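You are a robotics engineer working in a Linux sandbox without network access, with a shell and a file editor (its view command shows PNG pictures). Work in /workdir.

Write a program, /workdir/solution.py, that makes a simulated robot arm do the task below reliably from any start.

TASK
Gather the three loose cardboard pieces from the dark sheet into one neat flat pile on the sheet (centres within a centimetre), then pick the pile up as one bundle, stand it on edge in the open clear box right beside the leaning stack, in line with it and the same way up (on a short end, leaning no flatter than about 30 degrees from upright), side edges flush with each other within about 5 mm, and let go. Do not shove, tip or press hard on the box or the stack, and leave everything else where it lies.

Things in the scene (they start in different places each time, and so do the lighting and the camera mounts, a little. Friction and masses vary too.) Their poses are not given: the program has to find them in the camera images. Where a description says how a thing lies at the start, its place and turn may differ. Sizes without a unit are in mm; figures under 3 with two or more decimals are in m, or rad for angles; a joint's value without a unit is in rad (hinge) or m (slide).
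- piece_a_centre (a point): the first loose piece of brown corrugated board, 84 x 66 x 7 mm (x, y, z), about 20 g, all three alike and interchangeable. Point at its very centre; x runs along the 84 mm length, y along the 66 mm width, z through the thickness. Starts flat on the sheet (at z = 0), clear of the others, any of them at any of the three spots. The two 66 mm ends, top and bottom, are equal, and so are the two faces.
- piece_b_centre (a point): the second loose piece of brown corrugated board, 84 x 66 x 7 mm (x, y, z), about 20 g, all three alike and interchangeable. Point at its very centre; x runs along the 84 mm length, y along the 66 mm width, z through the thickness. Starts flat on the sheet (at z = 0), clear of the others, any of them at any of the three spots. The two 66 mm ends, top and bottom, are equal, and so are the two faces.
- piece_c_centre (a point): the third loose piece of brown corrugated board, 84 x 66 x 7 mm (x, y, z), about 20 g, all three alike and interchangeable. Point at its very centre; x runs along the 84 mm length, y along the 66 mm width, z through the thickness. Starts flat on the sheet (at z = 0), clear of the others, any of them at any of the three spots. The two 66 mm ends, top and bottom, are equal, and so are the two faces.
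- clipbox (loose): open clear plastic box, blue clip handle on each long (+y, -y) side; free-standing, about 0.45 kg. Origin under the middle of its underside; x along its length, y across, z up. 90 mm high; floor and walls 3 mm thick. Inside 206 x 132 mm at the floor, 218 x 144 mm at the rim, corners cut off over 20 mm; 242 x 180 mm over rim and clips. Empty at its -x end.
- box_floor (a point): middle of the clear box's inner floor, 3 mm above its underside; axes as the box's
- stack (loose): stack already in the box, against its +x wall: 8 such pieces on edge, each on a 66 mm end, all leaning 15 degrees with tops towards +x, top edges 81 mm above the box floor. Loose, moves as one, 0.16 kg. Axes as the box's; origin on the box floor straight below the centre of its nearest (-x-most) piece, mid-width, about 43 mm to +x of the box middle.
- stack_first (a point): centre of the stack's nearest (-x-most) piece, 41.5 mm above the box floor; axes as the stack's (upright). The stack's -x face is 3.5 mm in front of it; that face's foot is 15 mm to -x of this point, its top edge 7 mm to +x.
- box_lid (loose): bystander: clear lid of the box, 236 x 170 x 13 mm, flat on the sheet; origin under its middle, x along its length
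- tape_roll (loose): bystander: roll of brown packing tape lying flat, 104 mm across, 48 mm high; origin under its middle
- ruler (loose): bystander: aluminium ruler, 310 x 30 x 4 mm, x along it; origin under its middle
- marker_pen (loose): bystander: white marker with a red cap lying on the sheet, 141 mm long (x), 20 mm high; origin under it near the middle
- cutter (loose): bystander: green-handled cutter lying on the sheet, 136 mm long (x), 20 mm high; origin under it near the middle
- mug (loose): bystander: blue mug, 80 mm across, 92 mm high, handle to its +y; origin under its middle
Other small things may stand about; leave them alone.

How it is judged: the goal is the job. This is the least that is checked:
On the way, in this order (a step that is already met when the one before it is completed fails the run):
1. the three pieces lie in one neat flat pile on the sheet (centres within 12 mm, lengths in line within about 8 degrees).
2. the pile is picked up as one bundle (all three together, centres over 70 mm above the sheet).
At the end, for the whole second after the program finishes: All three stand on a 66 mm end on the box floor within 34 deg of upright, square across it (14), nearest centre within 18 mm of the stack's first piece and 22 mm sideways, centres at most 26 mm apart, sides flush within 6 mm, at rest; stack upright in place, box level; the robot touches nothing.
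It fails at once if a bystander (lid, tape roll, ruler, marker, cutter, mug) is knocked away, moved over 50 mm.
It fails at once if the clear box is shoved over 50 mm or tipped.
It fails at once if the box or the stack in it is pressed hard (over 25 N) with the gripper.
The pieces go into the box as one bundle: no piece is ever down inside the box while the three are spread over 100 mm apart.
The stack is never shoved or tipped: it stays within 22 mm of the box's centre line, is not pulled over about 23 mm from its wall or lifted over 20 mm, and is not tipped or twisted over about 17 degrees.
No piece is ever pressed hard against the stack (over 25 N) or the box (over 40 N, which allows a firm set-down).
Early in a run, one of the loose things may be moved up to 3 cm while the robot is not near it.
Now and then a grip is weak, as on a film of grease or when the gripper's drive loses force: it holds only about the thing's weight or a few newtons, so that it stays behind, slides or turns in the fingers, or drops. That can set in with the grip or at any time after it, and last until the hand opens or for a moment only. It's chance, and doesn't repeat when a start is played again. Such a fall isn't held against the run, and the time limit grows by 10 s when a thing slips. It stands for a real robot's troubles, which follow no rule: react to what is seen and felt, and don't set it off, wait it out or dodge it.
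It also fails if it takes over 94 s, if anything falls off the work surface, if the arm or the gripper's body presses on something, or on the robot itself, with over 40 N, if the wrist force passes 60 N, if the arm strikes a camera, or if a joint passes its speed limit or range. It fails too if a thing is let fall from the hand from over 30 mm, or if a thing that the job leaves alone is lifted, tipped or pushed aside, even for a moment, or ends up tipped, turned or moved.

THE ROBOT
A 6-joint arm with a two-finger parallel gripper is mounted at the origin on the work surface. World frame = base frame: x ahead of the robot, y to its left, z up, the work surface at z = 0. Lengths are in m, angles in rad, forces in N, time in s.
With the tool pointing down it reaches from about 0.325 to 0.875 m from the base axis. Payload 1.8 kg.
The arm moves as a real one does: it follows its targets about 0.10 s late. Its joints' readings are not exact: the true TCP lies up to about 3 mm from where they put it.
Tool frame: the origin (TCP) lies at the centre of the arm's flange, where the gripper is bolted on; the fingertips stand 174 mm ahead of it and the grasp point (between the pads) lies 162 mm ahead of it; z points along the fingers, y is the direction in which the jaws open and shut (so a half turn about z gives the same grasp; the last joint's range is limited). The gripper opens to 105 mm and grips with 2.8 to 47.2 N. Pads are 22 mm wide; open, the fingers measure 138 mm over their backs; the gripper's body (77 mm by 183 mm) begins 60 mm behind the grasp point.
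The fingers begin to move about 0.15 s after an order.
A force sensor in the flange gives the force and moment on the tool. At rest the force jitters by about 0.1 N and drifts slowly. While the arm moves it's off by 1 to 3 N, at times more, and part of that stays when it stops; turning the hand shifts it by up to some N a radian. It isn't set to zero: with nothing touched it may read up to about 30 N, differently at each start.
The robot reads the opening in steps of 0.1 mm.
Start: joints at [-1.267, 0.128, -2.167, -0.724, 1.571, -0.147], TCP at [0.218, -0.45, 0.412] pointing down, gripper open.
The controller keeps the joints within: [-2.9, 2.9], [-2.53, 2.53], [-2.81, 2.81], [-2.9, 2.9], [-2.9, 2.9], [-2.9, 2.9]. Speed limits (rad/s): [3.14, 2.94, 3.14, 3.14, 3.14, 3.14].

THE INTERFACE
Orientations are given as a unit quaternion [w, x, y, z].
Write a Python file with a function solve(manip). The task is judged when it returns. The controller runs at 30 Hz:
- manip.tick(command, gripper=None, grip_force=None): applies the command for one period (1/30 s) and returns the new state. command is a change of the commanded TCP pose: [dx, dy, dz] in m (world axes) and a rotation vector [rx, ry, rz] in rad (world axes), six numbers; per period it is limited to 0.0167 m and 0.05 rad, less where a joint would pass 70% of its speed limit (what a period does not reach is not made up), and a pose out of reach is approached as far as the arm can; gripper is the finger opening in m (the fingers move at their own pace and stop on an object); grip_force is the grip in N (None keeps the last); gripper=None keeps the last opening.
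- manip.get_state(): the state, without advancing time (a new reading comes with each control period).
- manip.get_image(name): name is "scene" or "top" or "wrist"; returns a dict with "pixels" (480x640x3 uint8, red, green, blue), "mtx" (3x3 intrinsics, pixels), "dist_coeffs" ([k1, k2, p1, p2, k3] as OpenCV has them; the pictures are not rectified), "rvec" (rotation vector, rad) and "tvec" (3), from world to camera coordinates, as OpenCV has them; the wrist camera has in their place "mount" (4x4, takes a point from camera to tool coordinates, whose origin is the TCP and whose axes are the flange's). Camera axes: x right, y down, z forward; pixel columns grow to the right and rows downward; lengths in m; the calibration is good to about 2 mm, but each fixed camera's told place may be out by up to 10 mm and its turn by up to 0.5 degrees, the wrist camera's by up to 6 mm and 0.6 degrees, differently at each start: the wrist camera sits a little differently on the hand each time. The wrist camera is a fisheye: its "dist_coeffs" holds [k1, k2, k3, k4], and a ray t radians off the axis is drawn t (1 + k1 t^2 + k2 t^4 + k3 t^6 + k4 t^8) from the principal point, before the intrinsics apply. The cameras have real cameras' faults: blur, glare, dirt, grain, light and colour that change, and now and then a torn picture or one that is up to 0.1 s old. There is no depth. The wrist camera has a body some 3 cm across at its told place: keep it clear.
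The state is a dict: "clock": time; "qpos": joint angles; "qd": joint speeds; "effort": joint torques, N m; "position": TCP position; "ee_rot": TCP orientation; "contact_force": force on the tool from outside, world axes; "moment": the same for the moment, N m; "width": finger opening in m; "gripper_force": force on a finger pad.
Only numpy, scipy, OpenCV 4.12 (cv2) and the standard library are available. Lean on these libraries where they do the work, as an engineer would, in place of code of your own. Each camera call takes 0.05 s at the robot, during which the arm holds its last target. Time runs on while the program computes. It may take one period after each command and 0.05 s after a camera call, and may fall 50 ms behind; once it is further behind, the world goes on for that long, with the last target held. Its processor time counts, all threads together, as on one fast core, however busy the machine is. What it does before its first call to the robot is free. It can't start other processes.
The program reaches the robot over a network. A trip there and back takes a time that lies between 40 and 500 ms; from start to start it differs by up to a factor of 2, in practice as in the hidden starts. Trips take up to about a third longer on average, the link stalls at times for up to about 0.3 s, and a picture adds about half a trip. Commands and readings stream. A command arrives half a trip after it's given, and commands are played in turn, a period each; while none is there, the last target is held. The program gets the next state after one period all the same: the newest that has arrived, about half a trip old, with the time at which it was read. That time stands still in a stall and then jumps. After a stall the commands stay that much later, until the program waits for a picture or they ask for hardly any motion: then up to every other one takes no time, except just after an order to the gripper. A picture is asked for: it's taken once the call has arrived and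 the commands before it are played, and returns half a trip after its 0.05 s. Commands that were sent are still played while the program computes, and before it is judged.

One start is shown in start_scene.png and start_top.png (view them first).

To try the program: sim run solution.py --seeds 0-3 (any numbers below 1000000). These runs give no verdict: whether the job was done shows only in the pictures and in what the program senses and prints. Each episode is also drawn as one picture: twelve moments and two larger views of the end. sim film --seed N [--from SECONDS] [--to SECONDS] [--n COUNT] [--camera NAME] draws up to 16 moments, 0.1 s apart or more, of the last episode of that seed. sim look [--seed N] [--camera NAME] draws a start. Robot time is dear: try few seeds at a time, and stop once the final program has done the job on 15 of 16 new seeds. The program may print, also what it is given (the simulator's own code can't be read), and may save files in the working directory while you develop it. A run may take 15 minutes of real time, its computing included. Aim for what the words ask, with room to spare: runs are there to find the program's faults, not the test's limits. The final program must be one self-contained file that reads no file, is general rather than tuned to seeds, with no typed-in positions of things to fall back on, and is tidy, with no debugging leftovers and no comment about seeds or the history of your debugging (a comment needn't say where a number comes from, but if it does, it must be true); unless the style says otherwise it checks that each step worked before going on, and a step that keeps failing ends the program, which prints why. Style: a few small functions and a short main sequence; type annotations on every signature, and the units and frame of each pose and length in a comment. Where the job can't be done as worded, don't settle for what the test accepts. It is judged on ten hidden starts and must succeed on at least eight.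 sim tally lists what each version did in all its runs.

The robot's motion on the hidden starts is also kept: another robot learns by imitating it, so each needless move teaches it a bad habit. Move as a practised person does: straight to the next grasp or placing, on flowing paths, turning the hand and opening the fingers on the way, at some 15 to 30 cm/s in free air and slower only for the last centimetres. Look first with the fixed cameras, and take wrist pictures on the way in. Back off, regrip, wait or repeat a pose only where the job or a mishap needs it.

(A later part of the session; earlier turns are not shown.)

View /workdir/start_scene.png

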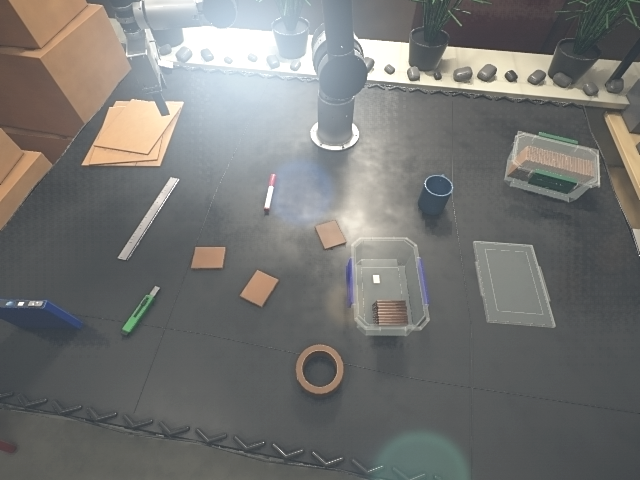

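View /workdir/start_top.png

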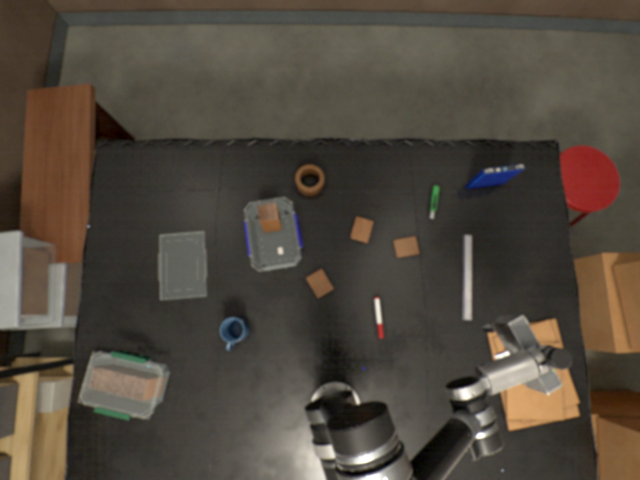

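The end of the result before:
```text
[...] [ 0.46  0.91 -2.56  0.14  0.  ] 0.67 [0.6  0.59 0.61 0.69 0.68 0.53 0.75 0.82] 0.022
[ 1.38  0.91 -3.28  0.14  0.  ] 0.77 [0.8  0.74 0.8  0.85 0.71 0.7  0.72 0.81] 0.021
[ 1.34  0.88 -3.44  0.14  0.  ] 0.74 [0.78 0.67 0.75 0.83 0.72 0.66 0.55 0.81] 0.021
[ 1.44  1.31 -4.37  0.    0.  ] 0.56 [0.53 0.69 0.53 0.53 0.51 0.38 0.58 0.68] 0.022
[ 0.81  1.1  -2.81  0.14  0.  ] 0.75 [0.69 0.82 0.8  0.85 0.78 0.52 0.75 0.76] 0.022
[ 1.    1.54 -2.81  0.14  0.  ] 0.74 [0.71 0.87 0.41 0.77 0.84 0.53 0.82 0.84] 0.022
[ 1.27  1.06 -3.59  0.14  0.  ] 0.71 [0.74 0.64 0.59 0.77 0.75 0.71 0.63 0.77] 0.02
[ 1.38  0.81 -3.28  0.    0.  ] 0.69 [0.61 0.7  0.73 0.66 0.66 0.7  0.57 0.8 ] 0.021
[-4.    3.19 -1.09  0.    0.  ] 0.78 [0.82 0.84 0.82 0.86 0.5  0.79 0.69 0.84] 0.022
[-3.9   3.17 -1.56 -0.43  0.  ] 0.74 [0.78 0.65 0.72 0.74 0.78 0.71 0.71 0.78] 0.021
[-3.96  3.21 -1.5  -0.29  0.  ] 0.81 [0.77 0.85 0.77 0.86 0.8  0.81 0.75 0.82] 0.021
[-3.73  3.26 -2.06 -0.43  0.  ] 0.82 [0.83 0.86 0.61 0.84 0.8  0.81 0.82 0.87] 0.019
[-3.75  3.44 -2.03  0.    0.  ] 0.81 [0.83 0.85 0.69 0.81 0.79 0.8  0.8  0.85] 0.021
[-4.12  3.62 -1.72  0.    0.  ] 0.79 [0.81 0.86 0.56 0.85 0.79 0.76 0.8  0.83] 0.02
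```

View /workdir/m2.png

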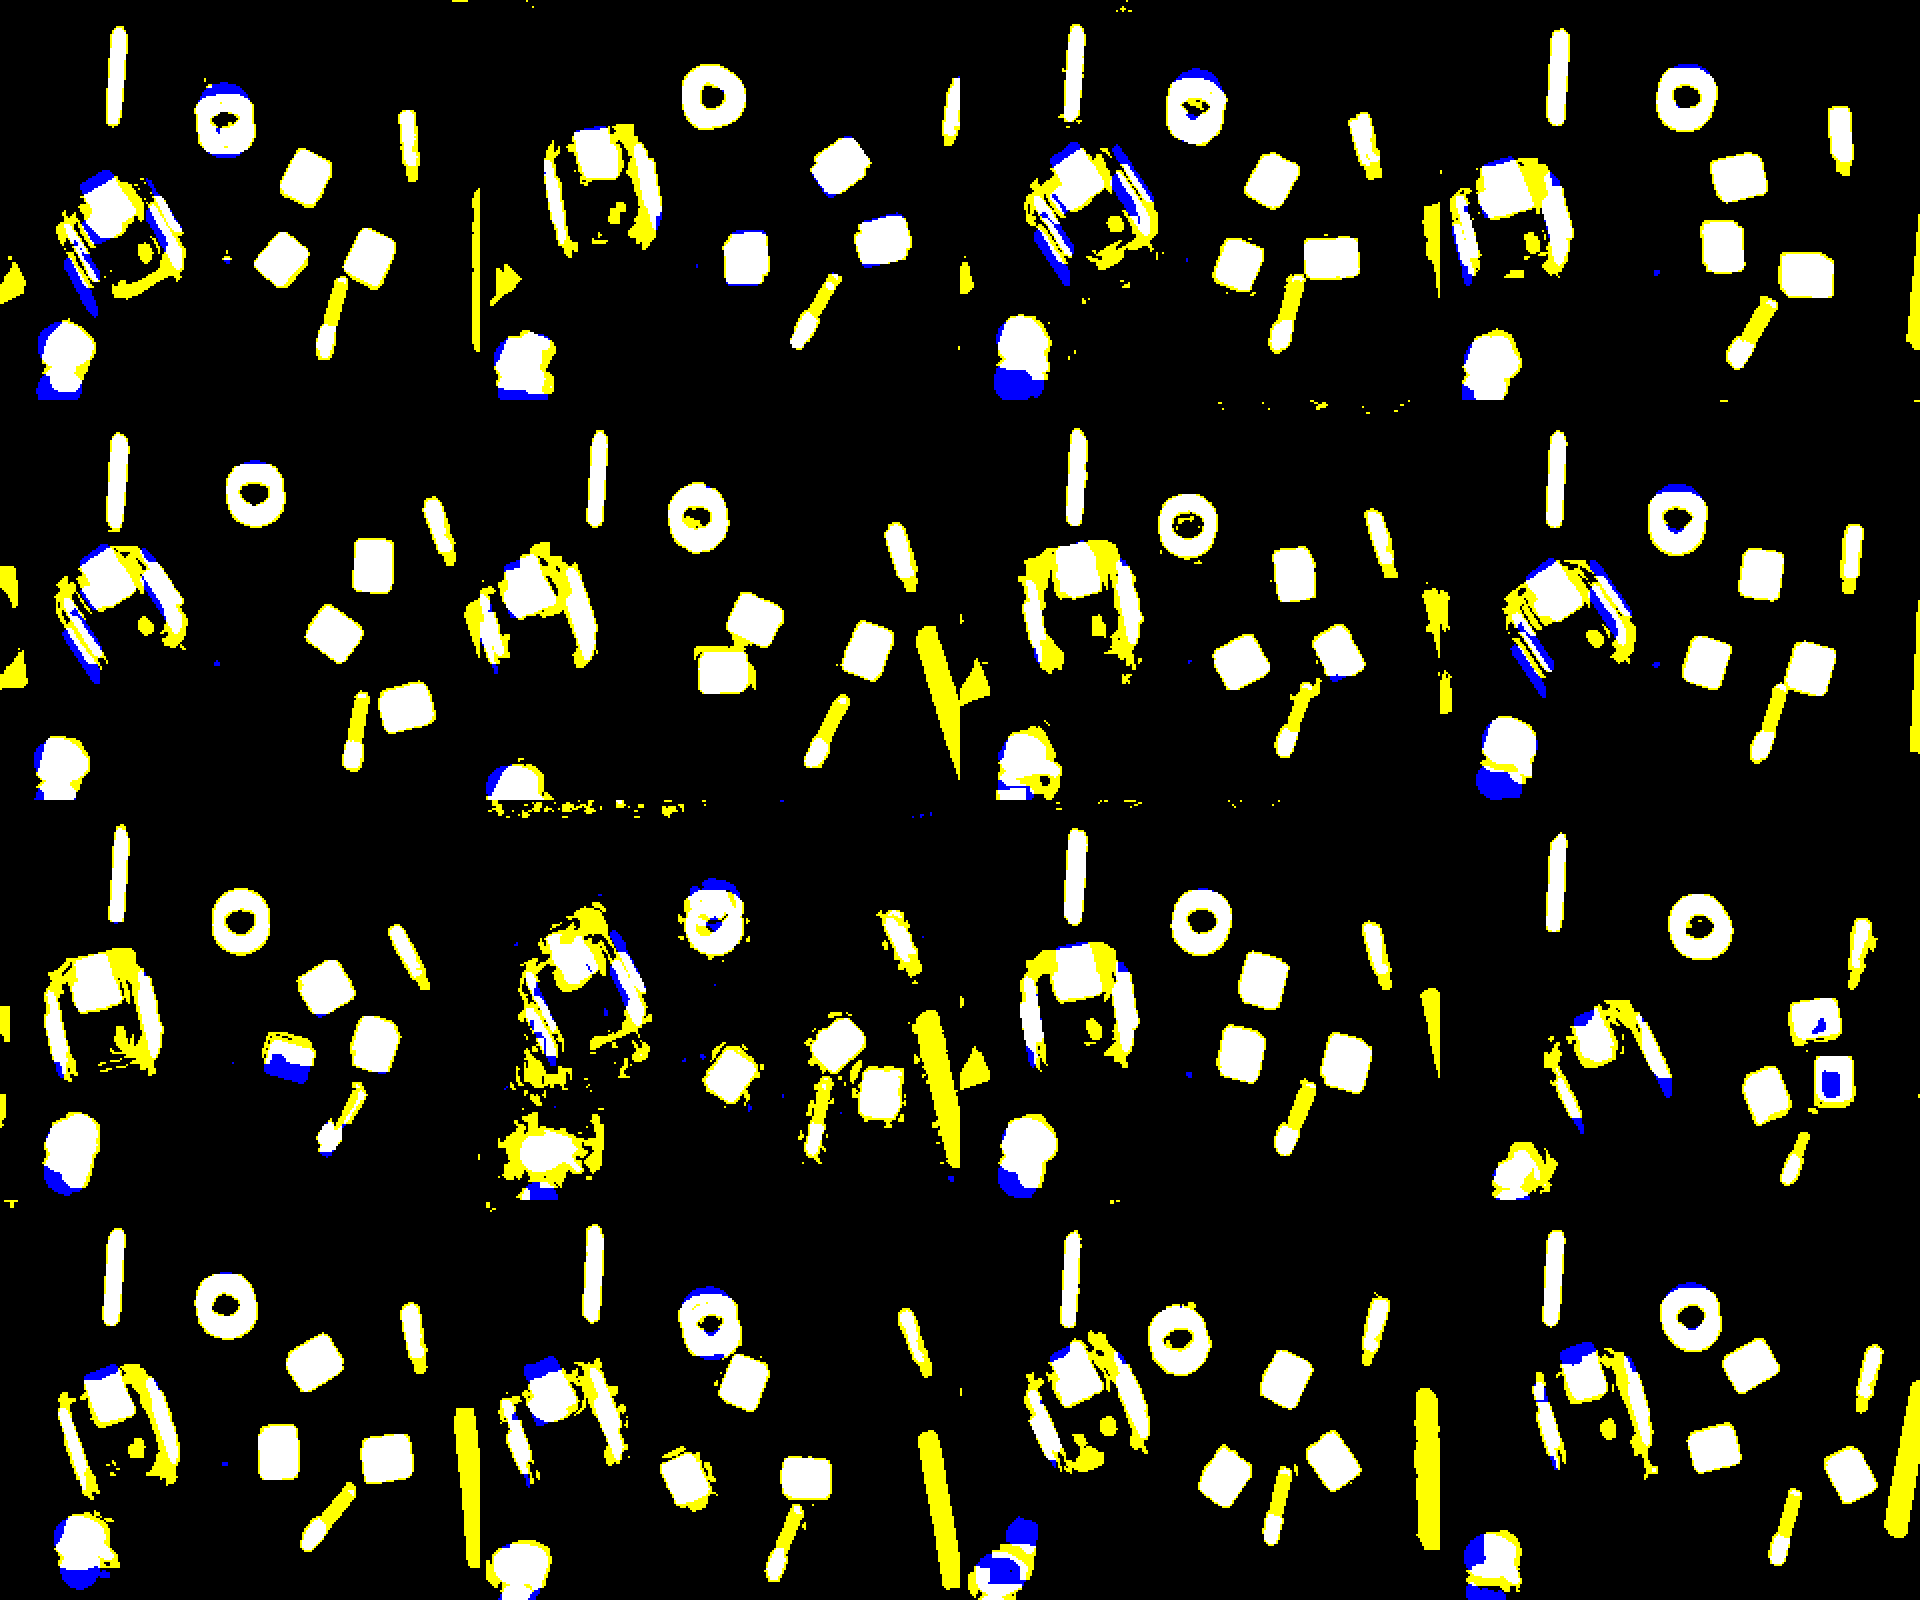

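```bash
cd /workdir; cat > solution.py <<'E'
"""Pile three cardboard pieces, then stand the pile against the leaning stack in the clear box.

Lengths are in m, angles in rad, forces in N, times in s.  A pose is [x, y, z, yaw, pitch] in the
world (robot base) frame unless stated: a turn about z, then about the turned y axis.
  hand:  origin at the grasp point; at pitch 0 it points down, x is towards the wrist camera,
         and the jaws move along y.
  piece: origin in the middle of the upper face, x along the length.  A pile has its top piece's pose.
  stack: origin on the sheet below the centre of its nearest piece, axes as the box's.
"""
from dataclasses import dataclass, field
from itertools import product
from typing import Any, Callable, Optional

import cv2
import numpy as np
from scipy.interpolate import BSpline
from scipy.ndimage import distance_transform_edt, map_coordinates
from scipy.spatial.transform import Rotation

Array = np.ndarray
Cue = Callable[[Array, Array], Array]

# The things (m, rad).
LENGTH, WIDTH, THICK = 0.084, 0.066, 0.007
LEAN = np.radians(15)
STACK_FOOT = np.array([-0.0147, 0, 0.003])  # where its near face meets the box floor, stack frame
PIECE = np.array(list(product((-LENGTH / 2, LENGTH / 2), (-WIDTH / 2, WIDTH / 2), [0])))  # piece frame
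STACK = np.array([[x + depth, y, z] for (x, z), depth, y in product(  # corners, foot first, stack frame
    ((-0.0143, 0.004), (0.0071, 0.0835)), (0, 0.058), (-WIDTH / 2, WIDTH / 2))])
CLIPS = np.array([[x, side * y, 0.08] for side, x, y in product(  # points on the blue clips, stack frame
    (-1, 1), np.linspace(-0.083, -0.003, 5), np.linspace(0.074, 0.092, 4))])
BOX = np.array(list(product((-0.164, 0.078), (-0.09, 0.09), [0.09])))  # over rim and clips, stack frame

# The robot (m).
FLANGE = np.array([[1, 0, 0, 0], [0, -1, 0, 0], [0, 0, -1, 0.162], [0, 0, 0, 1.0]])  # tool in the hand frame
TIP = 0.012  # from the grasp point to the fingertips
FINGER = 0.0165  # thickness of a finger
PAD = np.array([  # edges of the +y pad as the wrist camera sees it, tool frame, y from the pad's face
    [[0.0103, 0, 0.173], [0.0103, 0.0085, 0.173]], [[0.008, 0, 0.16], [0.008, 0, 0.173]],
    [[-0.008, 0, 0.173], [-0.0045, 0.0035, 0.173]], [[-0.0103, 0, 0.145], [-0.0103, 0, 0.173]]])
RATE = 30  # control periods a second

# The method.
SPEED, ACCELERATION, CREEP = 0.28, 0.6, 0.009  # m/s, m/s^2, m/s
PATH_SCALE = np.array([1, 1, 1, 0.22, 0.33])  # m of path that a m or a rad of each pose entry counts for
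PILE_GRIP = np.array([0.017, 0, -0.005, 0, np.radians(50)])  # the hand in the pile's frame
PLAY = 0.009  # between each open finger and the cardboard, m
GAP = 0.002  # left between bundle and stack, m
CARRY_HEIGHT, BOX_HEIGHT, SURVEY_HEIGHT = 0.08, 0.175, 0.23  # of the grasp point, m
SEEN = 0.4  # contrast (0 to 1) from which an edge counts as seen
CELL, MAP_ORIGIN, MAP_SIZE = 0.004, np.array([0.1, -0.7]), (220, 350)  # world plan: m, m, cells in x and y
TRIES = 6


class Mishap(Exception):
    """A step did not work, but the job can be taken up again."""


class Failure(Exception):
    """The job cannot be finished."""


# ---------------------------------------------------------------- geometry

def matrix(poses: Array) -> Array:
    """The 4x4 transform of a pose, or of each row of poses."""
    poses = np.asarray(poses, float)
    result = np.tile(np.eye(4), poses.shape[:-1] + (1, 1))
    result[..., :3, :3] = Rotation.from_euler("ZY", poses[..., 3:]).as_matrix()
    result[..., :3, 3] = poses[..., :3]
    return result


def place(points: Array, poses: Array) -> Array:
    """Points (m) of a thing's own frame in the frame of its pose(s): shape ([poses,] points, 3)."""
    frames = matrix(poses)
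    return points.reshape(-1, 3) @ np.swapaxes(frames[..., :3, :3], -1, -2) + frames[..., None, :3, 3]


def compose(pose: Array, local: Array) -> Array:
    """The pose `local`, given in the frame of `pose`; `local` has no yaw or `pose` has no pitch."""
    return np.r_[place(local[:3], pose)[0], pose[3:] + local[3:]]


def up(pose: Array, rise: float) -> Array:
    """The pose raised by `rise` m."""
    return pose + [0, 0, rise, 0, 0]


def at_height(pose: Array, height: float) -> Array:
    """The pose with its z set to `height` m."""
    return up(pose, height - pose[2])


def apart(first: Array, second: Array) -> float:
    """Distance in the plan (m) between two points or poses."""
    return float(np.linalg.norm(first[:2] - second[:2]))


def wrap(angle: Array, period: float = 2 * np.pi) -> Array:
    """The equivalent angle (rad) nearest to zero."""
    return (angle + period / 2) % period - period / 2


def patch(x: tuple[float, float], y: tuple[float, float]) -> Array:
    """Points some 8 mm apart that cover a rectangle (m) at z = 0."""
    return np.array(list(product(*(np.linspace(a, b, 2 + int((b - a) / 0.008)) for a, b in (x, y)), [0])))


# ---------------------------------------------------------------- the arm

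def tool_matrix(state: dict) -> Array:
    """Tool frame to world, as the joints read."""
    result = np.eye(4)
    result[:3, :3] = Rotation.from_quat(state["ee_rot"], scalar_first=True).as_matrix()
    result[:3, 3] = state["position"]
    return result


def hand_pose(state: dict) -> Array:
    """The hand's pose as the joints read."""
    frame = tool_matrix(state) @ np.linalg.inv(FLANGE)
    return np.r_[frame[:3, 3], Rotation.from_matrix(frame[:3, :3]).as_euler("ZYX")[:2]]


def reachable(hand: Array) -> bool:
    """Whether the arm takes this hand pose with its elbow bent and its wrist well above the things."""
    frame = matrix(hand)
    knuckle = frame[:3, 3] + 0.204 * frame[:3, 2]  # where the last two axes meet
    bearing = np.arctan2(knuckle[1], knuckle[0]) - np.arcsin(0.073 / np.hypot(*knuckle[:2]))
    across = np.array([-np.sin(bearing), np.cos(bearing), 0])
    link = np.cross(across, frame[:3, 2])
    wrist = knuckle - 0.204 * link / np.linalg.norm(link) - 0.073 * across
    stretch = np.linalg.norm(wrist - [0, 0, 0.277])
    return 0.17 < stretch < 0.69 and wrist[2] > 0.16 and abs(hand[3] - bearing) < 2.6


def trajectory(corners: Array, end_speed: float) -> Array:
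    """Hand poses, a period apart, that round off the corner poses and arrive at `end_speed` (m/s)."""
    degree = min(2, len(corners) - 1)
    knots = np.r_[[0] * degree, np.linspace(0, 1, len(corners) - degree + 1), [1] * degree]
    path = BSpline(knots, corners, degree)(np.linspace(0, 1, 200))
    steps = np.diff(path * PATH_SCALE, axis=0)
    lengths = np.linalg.norm(steps, axis=1) + 1e-9
    along = np.r_[0, np.cumsum(lengths)]
    bend = np.r_[0, np.linalg.norm(np.diff(steps / lengths[:, None], axis=0), axis=1) / lengths[1:], 0]
    squares = np.minimum(SPEED ** 2, ACCELERATION / (bend + 1e-6))
    if end_speed:  # the joints lag unequally, so the last centimetres are slow
        squares = np.minimum(squares, (end_speed + (along[-1] - along) / 0.17) ** 2)
    squares[[0, -1]] = 0, end_speed ** 2
    speeds = np.sqrt((squares + 2 * ACCELERATION * np.abs(along[:, None] - along)).min(axis=1))
    times = np.r_[0, np.cumsum(2 * lengths / (speeds[1:] + speeds[:-1]))]
    ticks = np.linspace(0, times[-1], int(times[-1] * RATE) + 2)[1:]
    return np.stack([np.interp(ticks, times, column) for column in path.T], axis=1)


class Arm:
    """Moves the hand, and raises Mishap when it bumps into something or loses what it holds."""

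    def __init__(self, manip: Any) -> None:
        self.manip = manip
        self.state = manip.get_state()
        self.pose = hand_pose(self.state)  # as commanded
        self.held: Optional[float] = None  # size of what is between the fingers, m
        self.sheet = 0.0  # z (m) at which the joints' readings put the sheet

    def step(self, pose: Array, opening: Optional[float] = None, grip: Optional[float] = None) -> None:
        """Command a hand pose for one period, with a new opening (m) and grip (N) if given."""
        old, new = matrix(self.pose) @ FLANGE, matrix(pose) @ FLANGE
        turn = Rotation.from_matrix(new[:3, :3] @ old[:3, :3].T).as_rotvec()
        self.state = self.manip.tick(np.r_[new[:3, 3] - old[:3, 3], turn], opening, grip)
        self.pose = pose
        if self.held and self.state["width"] < self.held - 0.005:
            self.held = None
            raise Mishap("the cardboard slipped out of the fingers")

    def wait(self, seconds: float) -> None:
        for _ in range(round(seconds * RATE)):
            self.step(self.pose)

    def move(self, *corners: Array, end_speed: float = 0.0, bump: float = 14.0) -> None:
        """Flow past the corner poses to the last one, unless the force changes by `bump` N."""
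        free = np.array(self.state["contact_force"])
        for pose in trajectory(np.array([self.pose, *corners]), end_speed):
            self.step(pose)
            force = self.state["contact_force"] - free
            if np.linalg.norm(force) > bump:
                self.step(np.r_[hand_pose(self.state)[:3], self.pose[3:]])
                raise Mishap("the hand bumped into something")
            free += 0.05 * force  # the sensor's zero wanders as the hand turns

    def lower(self, lowest: float) -> bool:
        """Creep down to a touch or to the height `lowest` (m), and end just clear; True if it touched."""
        forces = []
        for _ in range(3 * RATE):
            height = hand_pose(self.state)[2]
            forces.append(self.state["contact_force"][2])
            if forces[-1] - np.median(forces[-10:]) > 3.0:
                self.step(at_height(self.pose, height + 0.0006))
                return True
            if height < lowest:
                self.step(at_height(self.pose, lowest))
                return False
            # The target stays close to the hand, which bounds the force whatever the delay.
            self.step(at_height(self.pose, min(self.pose[2], max(self.pose[2] - CREEP / RATE, height - 0.0035))))
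        raise Mishap("the hand is stuck on its way down")

    def open(self, size: float) -> None:
        """Order the fingers open for a thing `size` m across."""
        self.held = None
        self.step(self.pose, size + 2 * PLAY)

    def close(self, size: float, grip: float, meanwhile: Callable[[], None] = lambda: None) -> None:
        """Grip a thing `size` m across with `grip` N; `meanwhile` runs while the fingers move."""
        self.step(self.pose, size - 0.016, grip)
        meanwhile()
        widths = []
        for _ in range(RATE):
            self.step(self.pose)
            widths.append(self.state["width"])
            if len(widths) > 2 and widths[-1] < size + PLAY and widths[-3] - widths[-1] < 0.0004:
                break
        if abs(widths[-1] - size) > 0.003:
            raise Mishap(f"the fingers closed to {widths[-1]:.3f} m, not {size:.3f} m")
        self.held = size


# ---------------------------------------------------------------- seeing

@dataclass
class View:
    """An undistorted picture with its pinhole camera."""
    colour: Array  # channels: brightness, warmth (red less blue), blueness (blue less green)
    lens: Array  # 3x3 intrinsics, pixels
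    to_camera: Array  # 4x4, from the frame in which things are sought (m) to the camera's

    def project(self, points: Array) -> Array:
        """Pixels of points (m)."""
        rays = (points @ self.to_camera[:3, :3].T + self.to_camera[:3, 3]) @ self.lens.T
        return (rays[..., :2] / np.maximum(rays[..., 2:], 1e-3)).astype(np.float32)

    def plan(self, height: float) -> Array:
        """The picture laid on the world plan at `height` m: rows along y, columns along x."""
        cells = np.array([[CELL, 0, MAP_ORIGIN[0]], [0, CELL, MAP_ORIGIN[1]], [0, 0, height], [0, 0, 1]])
        return cv2.warpPerspective(cv2.GaussianBlur(self.colour, (0, 0), 1), self.lens @ self.to_camera[:3] @ cells,
                                   MAP_SIZE, flags=cv2.INTER_LINEAR | cv2.WARP_INVERSE_MAP)

    def shifted(self, shift: Array) -> "View":
        """The same picture from a camera moved by `shift` (x, y in m)."""
        return View(self.colour, self.lens, self.to_camera @ matrix(np.r_[-shift, 0, 0, 0]))


@dataclass
class Match:
    """A model laid on a picture."""
    pose: Array
    score: float  # mean contrast along the edges, up to 1
    weakest: float  # contrast of the faintest edge


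def sample(image: Array, pixels: Array) -> Array:
    """Values of the image at pixels of shape (rows, columns, 2)."""
    return cv2.remap(image, pixels, None, cv2.INTER_LINEAR, borderMode=cv2.BORDER_REPLICATE)


def squash(difference: Array, scale: float) -> Array:
    """A difference of grey levels brought into -1 to 1, so that faint edges count too."""
    return difference / (np.abs(difference) + scale)


def piece_cue(bright: Array, warm: Array) -> Array:
    """A piece's face is brighter or warmer than what lies around it."""
    return squash(np.maximum(bright, 0.2 * bright) + np.maximum(warm, 0), 30)


def stack_cue(bright: Array, warm: Array) -> Array:
    """The stack is warmer than the box, and may be brighter or darker."""
    return squash(warm + 0.3 * np.abs(bright), 20)


def finger_cue(bright: Array, warm: Array) -> Array:
    """The pads are darker than the sheet unless they shine."""
    return squash(np.abs(bright) - 0.3 * bright, 15)


def outline(view: View, corners: Array, pose: Array) -> Array:
    """The edges (n, 2, 3) that bound a convex thing in the picture, in its own frame (m)."""
    hull = cv2.convexHull(view.project(place(corners, pose)), returnPoints=False).ravel()
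    return np.stack([corners[hull], corners[np.roll(hull, -1)]], axis=1)


def contrast(view: View, edges: Array, cue: Cue, poses: Array, gap: float) -> tuple[Array, Array]:
    """Per pose and edge: the cue for `gap` pixels inside less as far outside, and the length in pixels."""
    ends = view.project(place(edges, poses)).reshape(len(poses), -1, 2, 1, 2)
    along = ends[:, :, 1] - ends[:, :, 0]
    lengths = np.linalg.norm(along, axis=-1, keepdims=True) + 1e-6
    inward = along[..., ::-1] * np.float32([-gap, gap]) / lengths
    x, y, wide, high = cv2.boundingRect(ends.reshape(-1, 2).clip(0, np.float32(view.colour.shape[1::-1]) - 1))
    rim = int(3 * gap) + 2
    left, top = max(x - rim, 0), max(y - rim, 0)
    part = cv2.GaussianBlur(view.colour[top:y + high + rim, left:x + wide + rim, :2], (0, 0), 0.6 * gap)
    points = ends[:, :, 0] + along * np.linspace(0.08, 0.92, 8, dtype=np.float32)[:, None] - np.float32([left, top])
    inside, outside = (sample(part, (points + side * inward).reshape(len(poses), -1, 2)) for side in (1, -1))
    cues = cue(inside[..., 0] - outside[..., 0], inside[..., 1] - outside[..., 1])
    return cues.reshape(points.shape[:3]).mean(axis=-1), lengths[..., 0, 0]


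def fit(view: View, edges: Array, cue: Cue, pose: Array, reach: tuple[float, ...], step: float) -> Match:
    """Search coarse to fine, from steps of `step` m, within `reach` of each entry of the pose."""
    depth = (view.to_camera @ np.r_[place(edges, pose).mean(axis=0), 1])[2]
    pixels = step * view.lens[0, 0] / max(depth, 0.1)
    steps = step * np.array([1, 1, 2.5, 25, 25])
    counts = np.ceil(np.array(reach) / steps).astype(int)
    while True:
        poses = pose + steps * np.stack(np.meshgrid(*(np.arange(-n, n + 1) for n in counts)), -1).reshape(-1, 5)
        sides, lengths = contrast(view, edges, cue, poses, max(1.2, 0.9 * pixels))
        scores = np.average(sides, axis=1, weights=np.sqrt(lengths))
        best = scores.argmax()
        pose = poses[best]
        if pixels < 0.4:
            return Match(pose, float(scores[best]), float(sides[best].min()))
        pixels, steps, counts = pixels / 2, steps / 2, 2 * np.sign(counts)


def fit_piece(view: View, guess: Array, reach: float, turn: float) -> Match:
    """The piece within `reach` m and `turn` rad of the guessed pose."""
    return fit(view, outline(view, PIECE, guess), piece_cue, guess, (reach, reach, 0, turn, 0),
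               0.006 if turn > 1 else 0.004)


def fit_stack(view: View, guess: Array, reach: float, corners: Array = STACK) -> Match:
    """The stack within `reach` m of the guessed pose, by the outline of its given corners."""
    rough = fit(view, outline(view, corners, guess), stack_cue, guess, (reach, reach, 0, 0.2, 0), 0.004).pose
    return fit(view, outline(view, corners, rough), stack_cue, rough, (0.002, 0.002, 0, 0.05, 0), 0.001)


class Eyes:
    """The three cameras, with what has been learnt about their true places."""

    def __init__(self, arm: Arm) -> None:
        self.arm = arm
        self.maps: dict[str, tuple] = {}
        self.shifts = np.zeros((2, 2))  # true less told place of the two fixed cameras, world x and y, m
        self.mount_error = np.eye(4)  # takes the true tool frame to the one the wrist camera is told in

    def take(self, name: str) -> View:
        """A picture, in the world frame for a fixed camera and in the told tool frame for the wrist's."""
        image = self.arm.manip.get_image(name)
        self.arm.state = self.arm.manip.get_state()
        lens = np.array(image["mtx"], float) + [[0, 0, 80], [0, 0, 40], [0, 0, 0]]
        if name not in self.maps:
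            self.maps[name] = (cv2.fisheye if name == "wrist" else cv2).initUndistortRectifyMap(
                np.array(image["mtx"], float), np.array(image["dist_coeffs"], float), np.eye(3), lens,
                (800, 560), cv2.CV_16SC2)
        pixels = cv2.remap(image["pixels"], *self.maps[name], cv2.INTER_LINEAR, borderMode=cv2.BORDER_REPLICATE)
        colour = cv2.transform(pixels.astype(np.float32), np.array([[0.35, 0.5, 0.15], [1, 0, -1], [0, -1, 1]]))
        if name == "wrist":
            return View(colour, lens, np.linalg.inv(image["mount"]))
        to_camera = np.eye(4)
        to_camera[:3, :3], to_camera[:3, 3] = Rotation.from_rotvec(image["rvec"]).as_matrix(), image["tvec"]
        return View(colour, lens, to_camera)

    def fixed(self) -> list[View]:
        """Pictures from both fixed cameras, world frame."""
        return [self.take(name).shifted(shift) for name, shift in zip(("scene", "top"), self.shifts)]

    def wrist(self) -> View:
        """A wrist picture once the arm has come to rest, world frame."""
        self.arm.wait(0.13)
        view = self.take("wrist")
        view.to_camera = (view.to_camera @ self.mount_error @ np.linalg.inv(tool_matrix(self.arm.state))
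                          @ matrix([0, 0, self.arm.sheet, 0, 0]))
        return view

    def calibrate_wrist(self) -> None:
        """Learn how the wrist camera really sits from where it sees the pads."""
        for _ in range(3):
            view = self.take("wrist")
            pad = PAD + [0, self.arm.state["width"] / 2, 0]
            edges = np.concatenate([pad, (pad * [1, -1, 1])[:, ::-1]])
            match = fit(view, edges, finger_cue, np.zeros(5), (0.007, 0.007, 0.007, 0, 0), 0.001)
            if match.score > SEEN:
                self.mount_error = matrix(match.pose)
                return
        raise Failure("the wrist camera does not show the fingers")


def warm_spots(view: View, height: float) -> Array:
    """World x, y (m) of the most cardboard-like blobs in reach, taken to lie at `height` m."""
    warm = view.plan(height)[..., 1]
    blobs = cv2.GaussianBlur(warm, (0, 0), 5) - cv2.GaussianBlur(warm, (0, 0), 12)
    rows, columns = np.nonzero(blobs == cv2.dilate(blobs, np.ones((13, 13))))
    spots = (np.c_[columns, rows] * CELL + MAP_ORIGIN)[np.argsort(-blobs[rows, columns])]
    radii = np.linalg.norm(spots, axis=1)
    return spots[(radii > 0.3) & (radii < 0.85)][:8]


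def find_stack(views: list[View]) -> Array:
    """The stack's pose: a brown blob with a blue clip on either side."""
    spots = np.vstack([warm_spots(view, 0.06) for view in views])
    poses = np.array([[x - 0.025 * np.cos(yaw), y - 0.025 * np.sin(yaw), 0, yaw, 0]
                      for (x, y), yaw in product(spots, np.radians(np.arange(-180, 180, 5)))])
    clips = np.zeros((len(poses), 2))
    for view in views:
        blue = cv2.GaussianBlur(view.colour[..., 2], (0, 0), 1.2) - cv2.blur(view.colour[..., 2], (25, 25))
        clips += sample(blue, view.project(place(CLIPS, poses))).reshape(-1, 2, 5, 4).max(axis=-1).mean(axis=-1)
    best = max((fit_stack(view, poses[clips.min(axis=1).argmax()], 0.025) for view in views),
               key=lambda match: match.score)
    if best.score < SEEN:
        raise Mishap("the stack in the box is not to be seen")
    return best.pose


def find_pieces(views: list[View], stack: Array) -> list[list[Match]]:
    """Up to three pieces outside the box, the clearest first, each as matched in every view."""
    spots: list[Array] = []
    for spot in np.vstack([warm_spots(view, THICK) for view in views]):
        if apart(spot, stack) > 0.11 and all(apart(spot, other) > 0.025 for other in spots):
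            spots.append(spot)
    found = [[fit_piece(view, np.r_[spot, THICK, 0, 0], 0.018, 1.5) for view in views] for spot in spots]
    pieces: list[list[Match]] = []
    for matches in sorted(found, key=lambda matches: -sum(match.weakest for match in matches)):
        best = max(matches, key=lambda match: match.weakest)
        if best.weakest > SEEN and all(apart(best.pose, other[0].pose) > 0.045 for other in pieces):
            pieces.append([fit_piece(view, best.pose, 0.025, 0.1) for view in views])
    return pieces[:3]


def cells(points: Array) -> Array:
    """World points (m) as fractional (column, row) of the plan."""
    return (points[..., :2] - MAP_ORIGIN) / CELL


def paint(mask: Array, corners: Array, pose: Array, value: int) -> Array:
    """Fill the plan of a convex thing (corners in its own frame, m) into a mask."""
    return cv2.fillConvexPoly(mask, cv2.convexHull(cells(place(corners, pose)).round().astype(np.int32)), value)


def find_clutter(views: list[View], pieces: list[Array]) -> Array:
    """A plan mask of all but the pieces that stands out from the sheet; glare shows in one view only."""
    signs = []
    for view in views:
        plan = np.clip(view.plan(0.015) + [0, 128, 128], 0, 255).astype(np.uint8)
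        excess = plan.astype(np.float32) - cv2.medianBlur(plan, 41)
        signs.append(np.maximum(np.hypot(excess[..., 1], excess[..., 2]) / 35, excess[..., 0] / 45))
    near = [cv2.dilate(sign, np.ones((5, 5))) for sign in signs]
    mask = np.uint8((signs[0] > 1) & (near[1] > 0.25) | (signs[1] > 1) & (near[0] > 0.25) | (np.maximum(*signs) > 2))
    for piece in pieces:
        paint(mask, PIECE + 0.01 * np.sign(PIECE), piece, 0)
    return cv2.morphologyEx(mask, cv2.MORPH_OPEN, np.ones((2, 2)))


# ---------------------------------------------------------------- planning

@dataclass(eq=False)
class Pile:
    """Pieces on top of each other; its pose is the top one's, or on the sheet while it is empty."""
    pose: Array
    count: int = 1
    fresh: bool = False  # just seen by the wrist camera


@dataclass
class Scene:
    stack: Array  # pose
    piles: list[Pile]
    clutter: Array = field(default_factory=lambda: np.zeros(MAP_SIZE[::-1], np.uint8))  # plan mask


def clearance(mask: Array) -> Callable[[Array, Array], Array]:
    """A function that gives the least distance (m) from the mask to a thing's points at its pose(s)."""
    distances = distance_transform_edt(mask == 0, sampling=CELL)
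    return lambda points, poses: map_coordinates(
        distances, np.moveaxis(cells(place(points, poses))[..., ::-1], -1, 0), order=1).min(axis=-1)


def crowding(room: Array, needed: float) -> Array:
    """Cost of `room` m around the hand: small while it is less than ample, large below `needed` m."""
    return np.interp(room, [0, needed, needed + 0.03], [30, 1.5, 0])


def fingers(size: float, x: tuple[float, float]) -> Array:
    """Plan of the open fingers (m) over a stretch x along a thing `size` m across."""
    side = patch(x, (size / 2 + 0.004, size / 2 + PLAY + FINGER))
    return np.vstack([side, side * [1, -1, 1]])


def choose_site(scene: Scene) -> Pile:
    """The pile to build on, turned the way the tilted hand will come: an empty one if none has room."""
    to_clutter = clearance(paint(scene.clutter.copy(), BOX, scene.stack, 1))
    to_box = clearance(paint(np.zeros_like(scene.clutter), BOX, scene.stack, 1))
    low_parts = np.vstack([patch((0.07, 0.14), (-0.092, 0.092)), patch((0.14, 0.195), (-0.05, 0))])

    def best(options: list[tuple[Pile, Array]]) -> tuple[float, Pile, Array]:
        poses = np.array([pose for _, pose in options])
        costs = (crowding(to_clutter(fingers(WIDTH, (-0.012, 0.07)), poses), 0.006)
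                 + crowding(to_clutter(low_parts, poses), 0.012)
                 + crowding(to_box(patch((-0.04, 0.24), (-0.1, 0.1)), poses), 0.02)
                 + 0.5 * np.abs(wrap(poses[:, 3] - scene.stack[3])))
        for index, (pile, pose) in enumerate(options):
            costs[index] += 2 * sum(apart(pose, other.pose) for other in scene.piles) - 2 * pile.count
        return next(((costs[index], *options[index]) for index in np.argsort(costs)
                     if reachable(compose(at_height(poses[index], 3 * THICK), PILE_GRIP))), (np.inf, *options[0]))

    cost, site, pose = best([(pile, np.r_[pile.pose[:3], wrap(pile.pose[3] + turn), 0])
                             for pile, turn in product(scene.piles, (0, np.pi))])
    if cost > 3:
        middle = np.mean([pile.pose[:2] for pile in scene.piles], axis=0)
        spots = np.array([[*(middle + shift), 0, scene.stack[3] + turn, 0] for *shift, turn in product(
            np.linspace(-0.2, 0.2, 11), np.linspace(-0.2, 0.2, 11), (-0.6, 0, 0.6))])
        spots = spots[to_clutter(patch((-0.05, 0.05), (-0.04, 0.04)), spots) > 0.02]
        spare = best([(Pile(spot, 0), spot) for spot in spots
                      if all(apart(spot, pile.pose) > 0.14 for pile in scene.piles)])
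        cost, site, pose = min((cost, site, pose), spare, key=lambda option: option[0])
    if cost > 15:
        raise Failure("there is no room on the sheet to pick up a pile")
    site.pose = pose
    return site


def choose_grip(scene: Scene, pile: Pile, site: Pile, yaw: float) -> tuple[Array, float, float]:
    """Hand pose over a pile, size gripped (m) and hand yaw at the site, for a hand now at `yaw` rad."""
    mask = paint(scene.clutter.copy(), BOX, scene.stack, 1)
    for other in scene.piles:
        if other is not pile and other is not site:
            paint(mask, PIECE, other.pose, 1)
    to_things = clearance(mask)
    to_box = clearance(paint(np.zeros_like(mask), BOX, scene.stack, 1))
    options = []
    for quarters, (size, turn) in product(range(-4, 5, 2), ((WIDTH, 0), (LENGTH, np.pi / 2), (LENGTH, -np.pi / 2))):
        take = np.r_[pile.pose[:3], wrap(pile.pose[3]) + quarters * np.pi / 2 + turn, 0]
        put = site.pose + [0, 0, 0, turn, 0]
        if reachable(take) and reachable(put):
            cost = 0.4 * (abs(take[3] - yaw) + abs(put[3] - take[3]) + 2 * abs(turn))
            for pose in (take, put):
                cost += crowding(to_things(fingers(size, (-0.011, 0.011)), pose), 0.004)
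                cost += crowding(to_box(patch((-0.04, 0.04), (-0.092, 0.092)), pose), 0.015)
            options.append((cost, take, size, put[3]))
    cost, *grip = min(options, key=lambda option: option[0], default=(np.inf,))
    if cost > 25:
        raise Failure("a piece lies where the fingers cannot get at it")
    return tuple(grip)


# ---------------------------------------------------------------- the job

def typical(shifts: list[Array]) -> Array:
    """The mean of those shifts (m) that agree with the most others; the smallest wins a tie."""
    middle = min(shifts, key=lambda a: sum(min(apart(a, b), 0.008) for b in shifts) + 0.1 * np.linalg.norm(a))
    return np.mean([shift for shift in shifts if apart(shift, middle) < 0.008], axis=0)


def survey_pose(piles: list[Array], yaw: float) -> Array:
    """A hand pose from which the wrist camera has the piles (poses) in view, ahead of the fingers."""
    return compose(np.r_[np.mean(piles, axis=0)[:2], SURVEY_HEIGHT, yaw, 0], np.array([-0.05, 0, 0, 0, 0]))


def first_look(arm: Arm, eyes: Eyes) -> Scene:
    """Find everything with the fixed cameras, then correct them by a wrist picture on the way in."""
    eyes.calibrate_wrist()
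    for _ in range(TRIES):
        views = eyes.fixed()
        try:
            stack = find_stack(views)
        except Mishap as mishap:
            print(mishap)
            continue
        found = find_pieces(views, stack)
        if len(found) == 3:
            break
    else:
        raise Failure("the fixed cameras do not show the stack and three pieces")
    guesses = [max(matches, key=lambda match: match.weakest).pose for matches in found]
    arm.open(WIDTH)
    arm.move(survey_pose(guesses, (arm.pose[3] + stack[3]) / 2))
    wrist = eyes.wrist()
    seen = [fit_piece(wrist, guess, 0.04, 0.2) for guess in guesses]
    seen = [close if close.weakest > SEEN else None for close in seen]
    for camera in (0, 1):
        shifts = [close.pose[:2] - matches[camera].pose[:2] for close, matches in zip(seen, found)
                  if close and matches[camera].score > SEEN]
        eyes.shifts[camera] = typical(shifts) if shifts else 0
    views = [view.shifted(shift) for view, shift in zip(views, eyes.shifts)]
    before = [max((fit_piece(view, guess, 0.02, 0.1) for view in views), key=lambda match: match.weakest).pose
              for guess in guesses]
    piles = [Pile(close.pose, fresh=True) if close else Pile(pose) for close, pose in zip(seen, before)]
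    return Scene(stack, piles, find_clutter(views, before))


def look_at(eyes: Eyes, pile: Pile, reach: float) -> None:
    """Update a pile's pose (sought within `reach` m) from the wrist camera, or else the fixed ones."""
    match = fit_piece(eyes.wrist(), pile.pose, reach, 0.2)
    if match.weakest < SEEN:
        match = max([match] + [fit_piece(view, pile.pose, reach, 0.2) for view in eyes.fixed()],
                    key=lambda match: match.score)
    if match.score < SEEN:
        raise Mishap("a piece is not where it was")
    pile.pose = match.pose


def watch(eyes: Eyes, pile: Pile) -> None:
    """Follow a pile with the fixed cameras if it has been moved."""
    if pile.count:
        match = max((fit_piece(view, pile.pose, 0.035, 0.2) for view in eyes.fixed()), key=lambda match: match.weakest)
        if match.weakest > 1.3 * SEEN and apart(match.pose, pile.pose) > 0.006:
            pile.pose = match.pose


def swoop(arm: Arm, goal: Array, end_speed: float = 0.0) -> None:
    """Go to a hand pose in an arc: up out of the things, across, and straight down."""
    corners = [at_height(arm.pose, CARRY_HEIGHT)] if arm.pose[2] < CARRY_HEIGHT - 0.02 else []
    if goal[2] < CARRY_HEIGHT:
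        corners.append(at_height(goal, CARRY_HEIGHT))
    arm.move(*corners, goal, end_speed=end_speed)


def transfer(arm: Arm, eyes: Eyes, scene: Scene, pile: Pile, site: Pile) -> None:
    """Lay a pile on the site, and check that it lies in line there; the open hand stays around it."""
    take, size, yaw = choose_grip(scene, pile, site, arm.pose[3])
    if not pile.fresh:
        swoop(arm, at_height(take, CARRY_HEIGHT))
        look_at(eyes, pile, 0.04)
        take, size, yaw = choose_grip(scene, pile, site, arm.pose[3])
    arm.open(size)
    swoop(arm, at_height(take, arm.sheet + TIP + 0.004), CREEP)
    if not arm.lower(TIP - 0.006) or arm.pose[2] > TIP + 0.005:
        raise Mishap("the fingertips did not come down on the sheet")
    arm.sheet = arm.pose[2] - TIP - 0.0006
    arm.close(size, 25, lambda: watch(eyes, site))
    swoop(arm, np.r_[site.pose[:2], arm.pose[2] + site.count * THICK + 0.0015, yaw, 0], 0.02)
    arm.wait(0.1)
    arm.open(size)
    arm.wait(0.1)
    scene.piles.remove(pile)
    for other in scene.piles:
        other.fresh = False
    site.count += pile.count
    site.pose = aim = at_height(site.pose, site.count * THICK)
    match = fit_piece(eyes.wrist(), aim, 0.012, 0.2)
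    if match.score > SEEN:
        site.pose = match.pose
    if apart(site.pose, aim) > 0.006 or abs(site.pose[3] - aim[3]) > 0.08:
        raise Mishap("a piece came to lie out of line")


def gather(arm: Arm, eyes: Eyes, scene: Scene) -> Pile:
    """Bring all pieces together in one pile that the tilted hand can take."""
    site = choose_site(scene)
    while loose := [pile for pile in scene.piles if pile is not site]:
        transfer(arm, eyes, scene, min(loose, key=lambda pile: apart(pile.pose, arm.pose) - pile.fresh), site)
    return site


def grip_pile(arm: Arm, pile: Pile) -> Array:
    """Grip the pile with the hand tilted over its top end; returns the hand's pose in the pile's frame."""
    hand = up(compose(pile.pose, PILE_GRIP), arm.sheet + 0.003)
    around = apart(arm.pose, pile.pose) < 0.01 and abs(arm.pose[3] - hand[3]) < 0.1
    corners = [up(hand, 0.012)] if around else [at_height(arm.pose, CARRY_HEIGHT), at_height(hand, CARRY_HEIGHT)]
    arm.move(*corners, hand, end_speed=CREEP) if around else None
    if not around:
        arm.move(*corners, hand, end_speed=CREEP)
    if not arm.lower(hand[2] - 0.012):
        raise Mishap("the fingertips did not come down on the sheet")
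    arm.close(WIDTH, 40)
    along = np.linalg.solve(matrix(pile.pose), np.r_[hand_pose(arm.state)[:3], 1])[0]
    return np.r_[along, PILE_GRIP[1:]]


def standing_pose(stack: Array) -> Array:
    """The pile's pose when it stands on the box floor, leaning like the stack and just short of it."""
    foot = compose(stack, np.r_[STACK_FOOT - [GAP, 0, 0], 0, LEAN - np.pi / 2])
    return compose(foot, np.array([LENGTH / 2, 0, 3 * THICK, 0, 0]))


def stand_pile(arm: Arm, eyes: Eyes, scene: Scene, grip: Array) -> None:
    """Carry the pile (`grip`: the hand in its frame) to the box, and set it down beside the stack."""
    back = compose(scene.stack, np.array([-0.045, 0, 0, 0, 0]))
    over = at_height(compose(standing_pose(back), grip), BOX_HEIGHT)
    arm.move(up(arm.pose, 0.05), at_height(arm.pose + (over - arm.pose) * [0.15, 0.15, 0, 0.5, 0.65], BOX_HEIGHT), over)
    view = eyes.wrist()
    match = fit_stack(view, scene.stack, 0.04, STACK[4:])
    print('stack', scene.stack.round(4), match)
    if match.score < SEEN:
        raise Mishap("the stack is not where it was")
    scene.stack = match.pose
    hand = up(compose(standing_pose(scene.stack), grip), arm.sheet)
    arm.move(at_height(hand, BOX_HEIGHT - 0.03), up(hand, 0.04), up(hand, 0.003), end_speed=CREEP, bump=8)
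    print('floor', arm.lower(hand[2] - 0.005), arm.pose[2] - hand[2])
    arm.open(WIDTH)
    arm.wait(0.4)
    arm.move(at_height(compose(arm.pose, np.array([0, 0, 0.05, 0, 0])), BOX_HEIGHT - 0.02))
    eyes.wrist()


def solve(manip: Any) -> None:
    cv2.setNumThreads(1)
    arm = Arm(manip)
    eyes = Eyes(arm)
    try:
        scene = first_look(arm, eyes)
        pile = gather(arm, eyes, scene)
        stand_pile(arm, eyes, scene, grip_pile(arm, pile))
    except (Failure, Mishap) as failure:
        print(f"Stopped: {failure}")
        arm.held = None
        arm.wait(0.5)
        eyes.wrist(); eyes.fixed()
E
cat > tail.py <<'E'

# ---- development wrapper
import pickle as _pk, time as _tm
np.set_printoptions(precision=4,suppress=True,linewidth=200)
class _Rec:
    def __init__(s,m): s.m=m; s.log=[]; s.ims=[]; s.t=0
    def get_state(s): return s.m.get_state()
    def tick(s,c,g=None,f=None):
        st=s.m.tick(c,g,f); s.t=st['clock']; s.log.append((np.array(c),g,f,st)); return st
    def get_image(s,n):
        im=s.m.get_image(n); st=s.m.get_state(); s.t=st['clock']; s.ims.append((n,im,st)); return im
_solve=solve; _R=[None]
def _trace(name,show):
    f=globals()[name]
    def g(*a,**k):
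        t=_R[0].t; r=f(*a,**k); print('%.1f-%.1f'%(t,_R[0].t),name,show(a,r)); return r
    globals()[name]=g
_trace('first_look',lambda a,r:(a[1].shifts.ravel(),a[1].mount_error[:3,3],r.stack[[0,1,3]],[(p.pose[[0,1,3]],p.fresh) for p in r.piles]))
_trace('choose_site',lambda a,r:r)
_trace('look_at',lambda a,r:a[1].pose)
_trace('transfer',lambda a,r:(a[4].pose,round(a[0].sheet,4)))
_trace('grip_pile',lambda a,r:(r,a[0].pose[2]-a[0].sheet))
def solve(m):
    r=_R[0]=_Rec(m)
    try: _solve(r)
    finally: _pk.dump((r.log,r.ims),open('data/last.pkl','wb'))
E
cat > run.sh <<'E'
#!/bin/bash
cat solution.py tail.py $EXTRA > dev.py
for s in "$@"; do sim run dev.py --seeds $s | grep -v '^1 run\|printed:'; mv data/last.pkl data/r${TAG}_$s.pkl; done
E
chmod +x run.sh; ./run.sh 12 0
```

```text
seed 12: ran (23.05 s, 0.24 s of it while the program computed)
  peaks (forces smoothed over 0.04 s; joint_speed as a share of its limit): {'wrist_N': 30.75, 'joint_speed': 0.53}
    0.0-2.8 first_look (array([-0.0038,  0.0008,  0.0032, -0.0043]), array([ 0.0005,  0.0009, -0.0028]), array([0.5565, 0.2644, 0.3241]), [(array([ 0.4707, -0.0625,  0.05  ]), True), (array([ 0.652 , -0.135 , -1.0312]), False), (array([ 0.4772, -0.274 , -1.425 ]), True)])
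    2.8-2.8 choose_site Pile(pose=array([ 0.4707, -0.0625,  0.007 ,  0.05  ,  0.    ]), count=1, fresh=True)
    2.8-8.6 transfer (array([ 0.471 , -0.063 ,  0.014 ,  0.0469,  0.    ]), np.float64(0.0003))
    10.3-10.5 look_at [ 0.652  -0.1369  0.007  -1.0437  0.    ]
    8.6-15.0 transfer (array([ 0.4694, -0.0644,  0.021 ,  0.0531,  0.    ]), np.float64(0.0001))
    15.0-17.8 grip_pile (array([ 0.016 ,  0.    , -0.005 ,  0.    ,  0.8727]), np.float64(0.0159210120205317))
    stack [0.5565 0.2644 0.     0.3241 0.    ] Match(pose=array([0.5541, 0.2607, 0.    , 0.3241, 0.    ]), score=0.37582674622535706, weakest=-0.05591276288032532)
    Stopped: the stack is not where it was
seed 12 drawn, picture: /workdir/pics/film_19_12.png
seed 0: ran (20.07 s, 0.26 s of it while the program computed)
  peaks (forces smoothed over 0.04 s; joint_speed as a share of its limit): {'wrist_N': 44.43, 'joint_speed': 0.51}
    0.0-3.0 first_look (array([ 0.0123,  0.0046, -0.0038,  0.0023]), array([-0.0041,  0.0031, -0.0009]), array([0.5485, 0.2637, 0.5109]), [(array([ 0.6225, -0.1122, -0.475 ]), True), (array([ 0.463 , -0.2407, -0.4375]), True), (array([ 0.4567, -0.063 , -0.7062]), True)])
    3.0-3.0 choose_site Pile(pose=array([ 0.6225, -0.1122,  0.007 , -0.475 ,  0.    ]), count=1, fresh=True)
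    3.0-8.0 transfer (array([ 0.633 , -0.0982,  0.014 , -0.4844,  0.    ]), np.float64(0.0006))
    9.4-9.7 look_at [ 0.4626 -0.2421  0.007  -0.4406  0.    ]
    8.0-14.1 transfer (array([ 0.6324, -0.0986,  0.021 , -0.4844,  0.    ]), np.float64(0.0003))
    14.1-17.2 grip_pile (array([ 0.0172,  0.    , -0.005 ,  0.    ,  0.8727]), np.float64(0.015418440092133681))
    Stopped: the hand bumped into something
seed 0 drawn, picture: /workdir/pics/film_20_0.png
```

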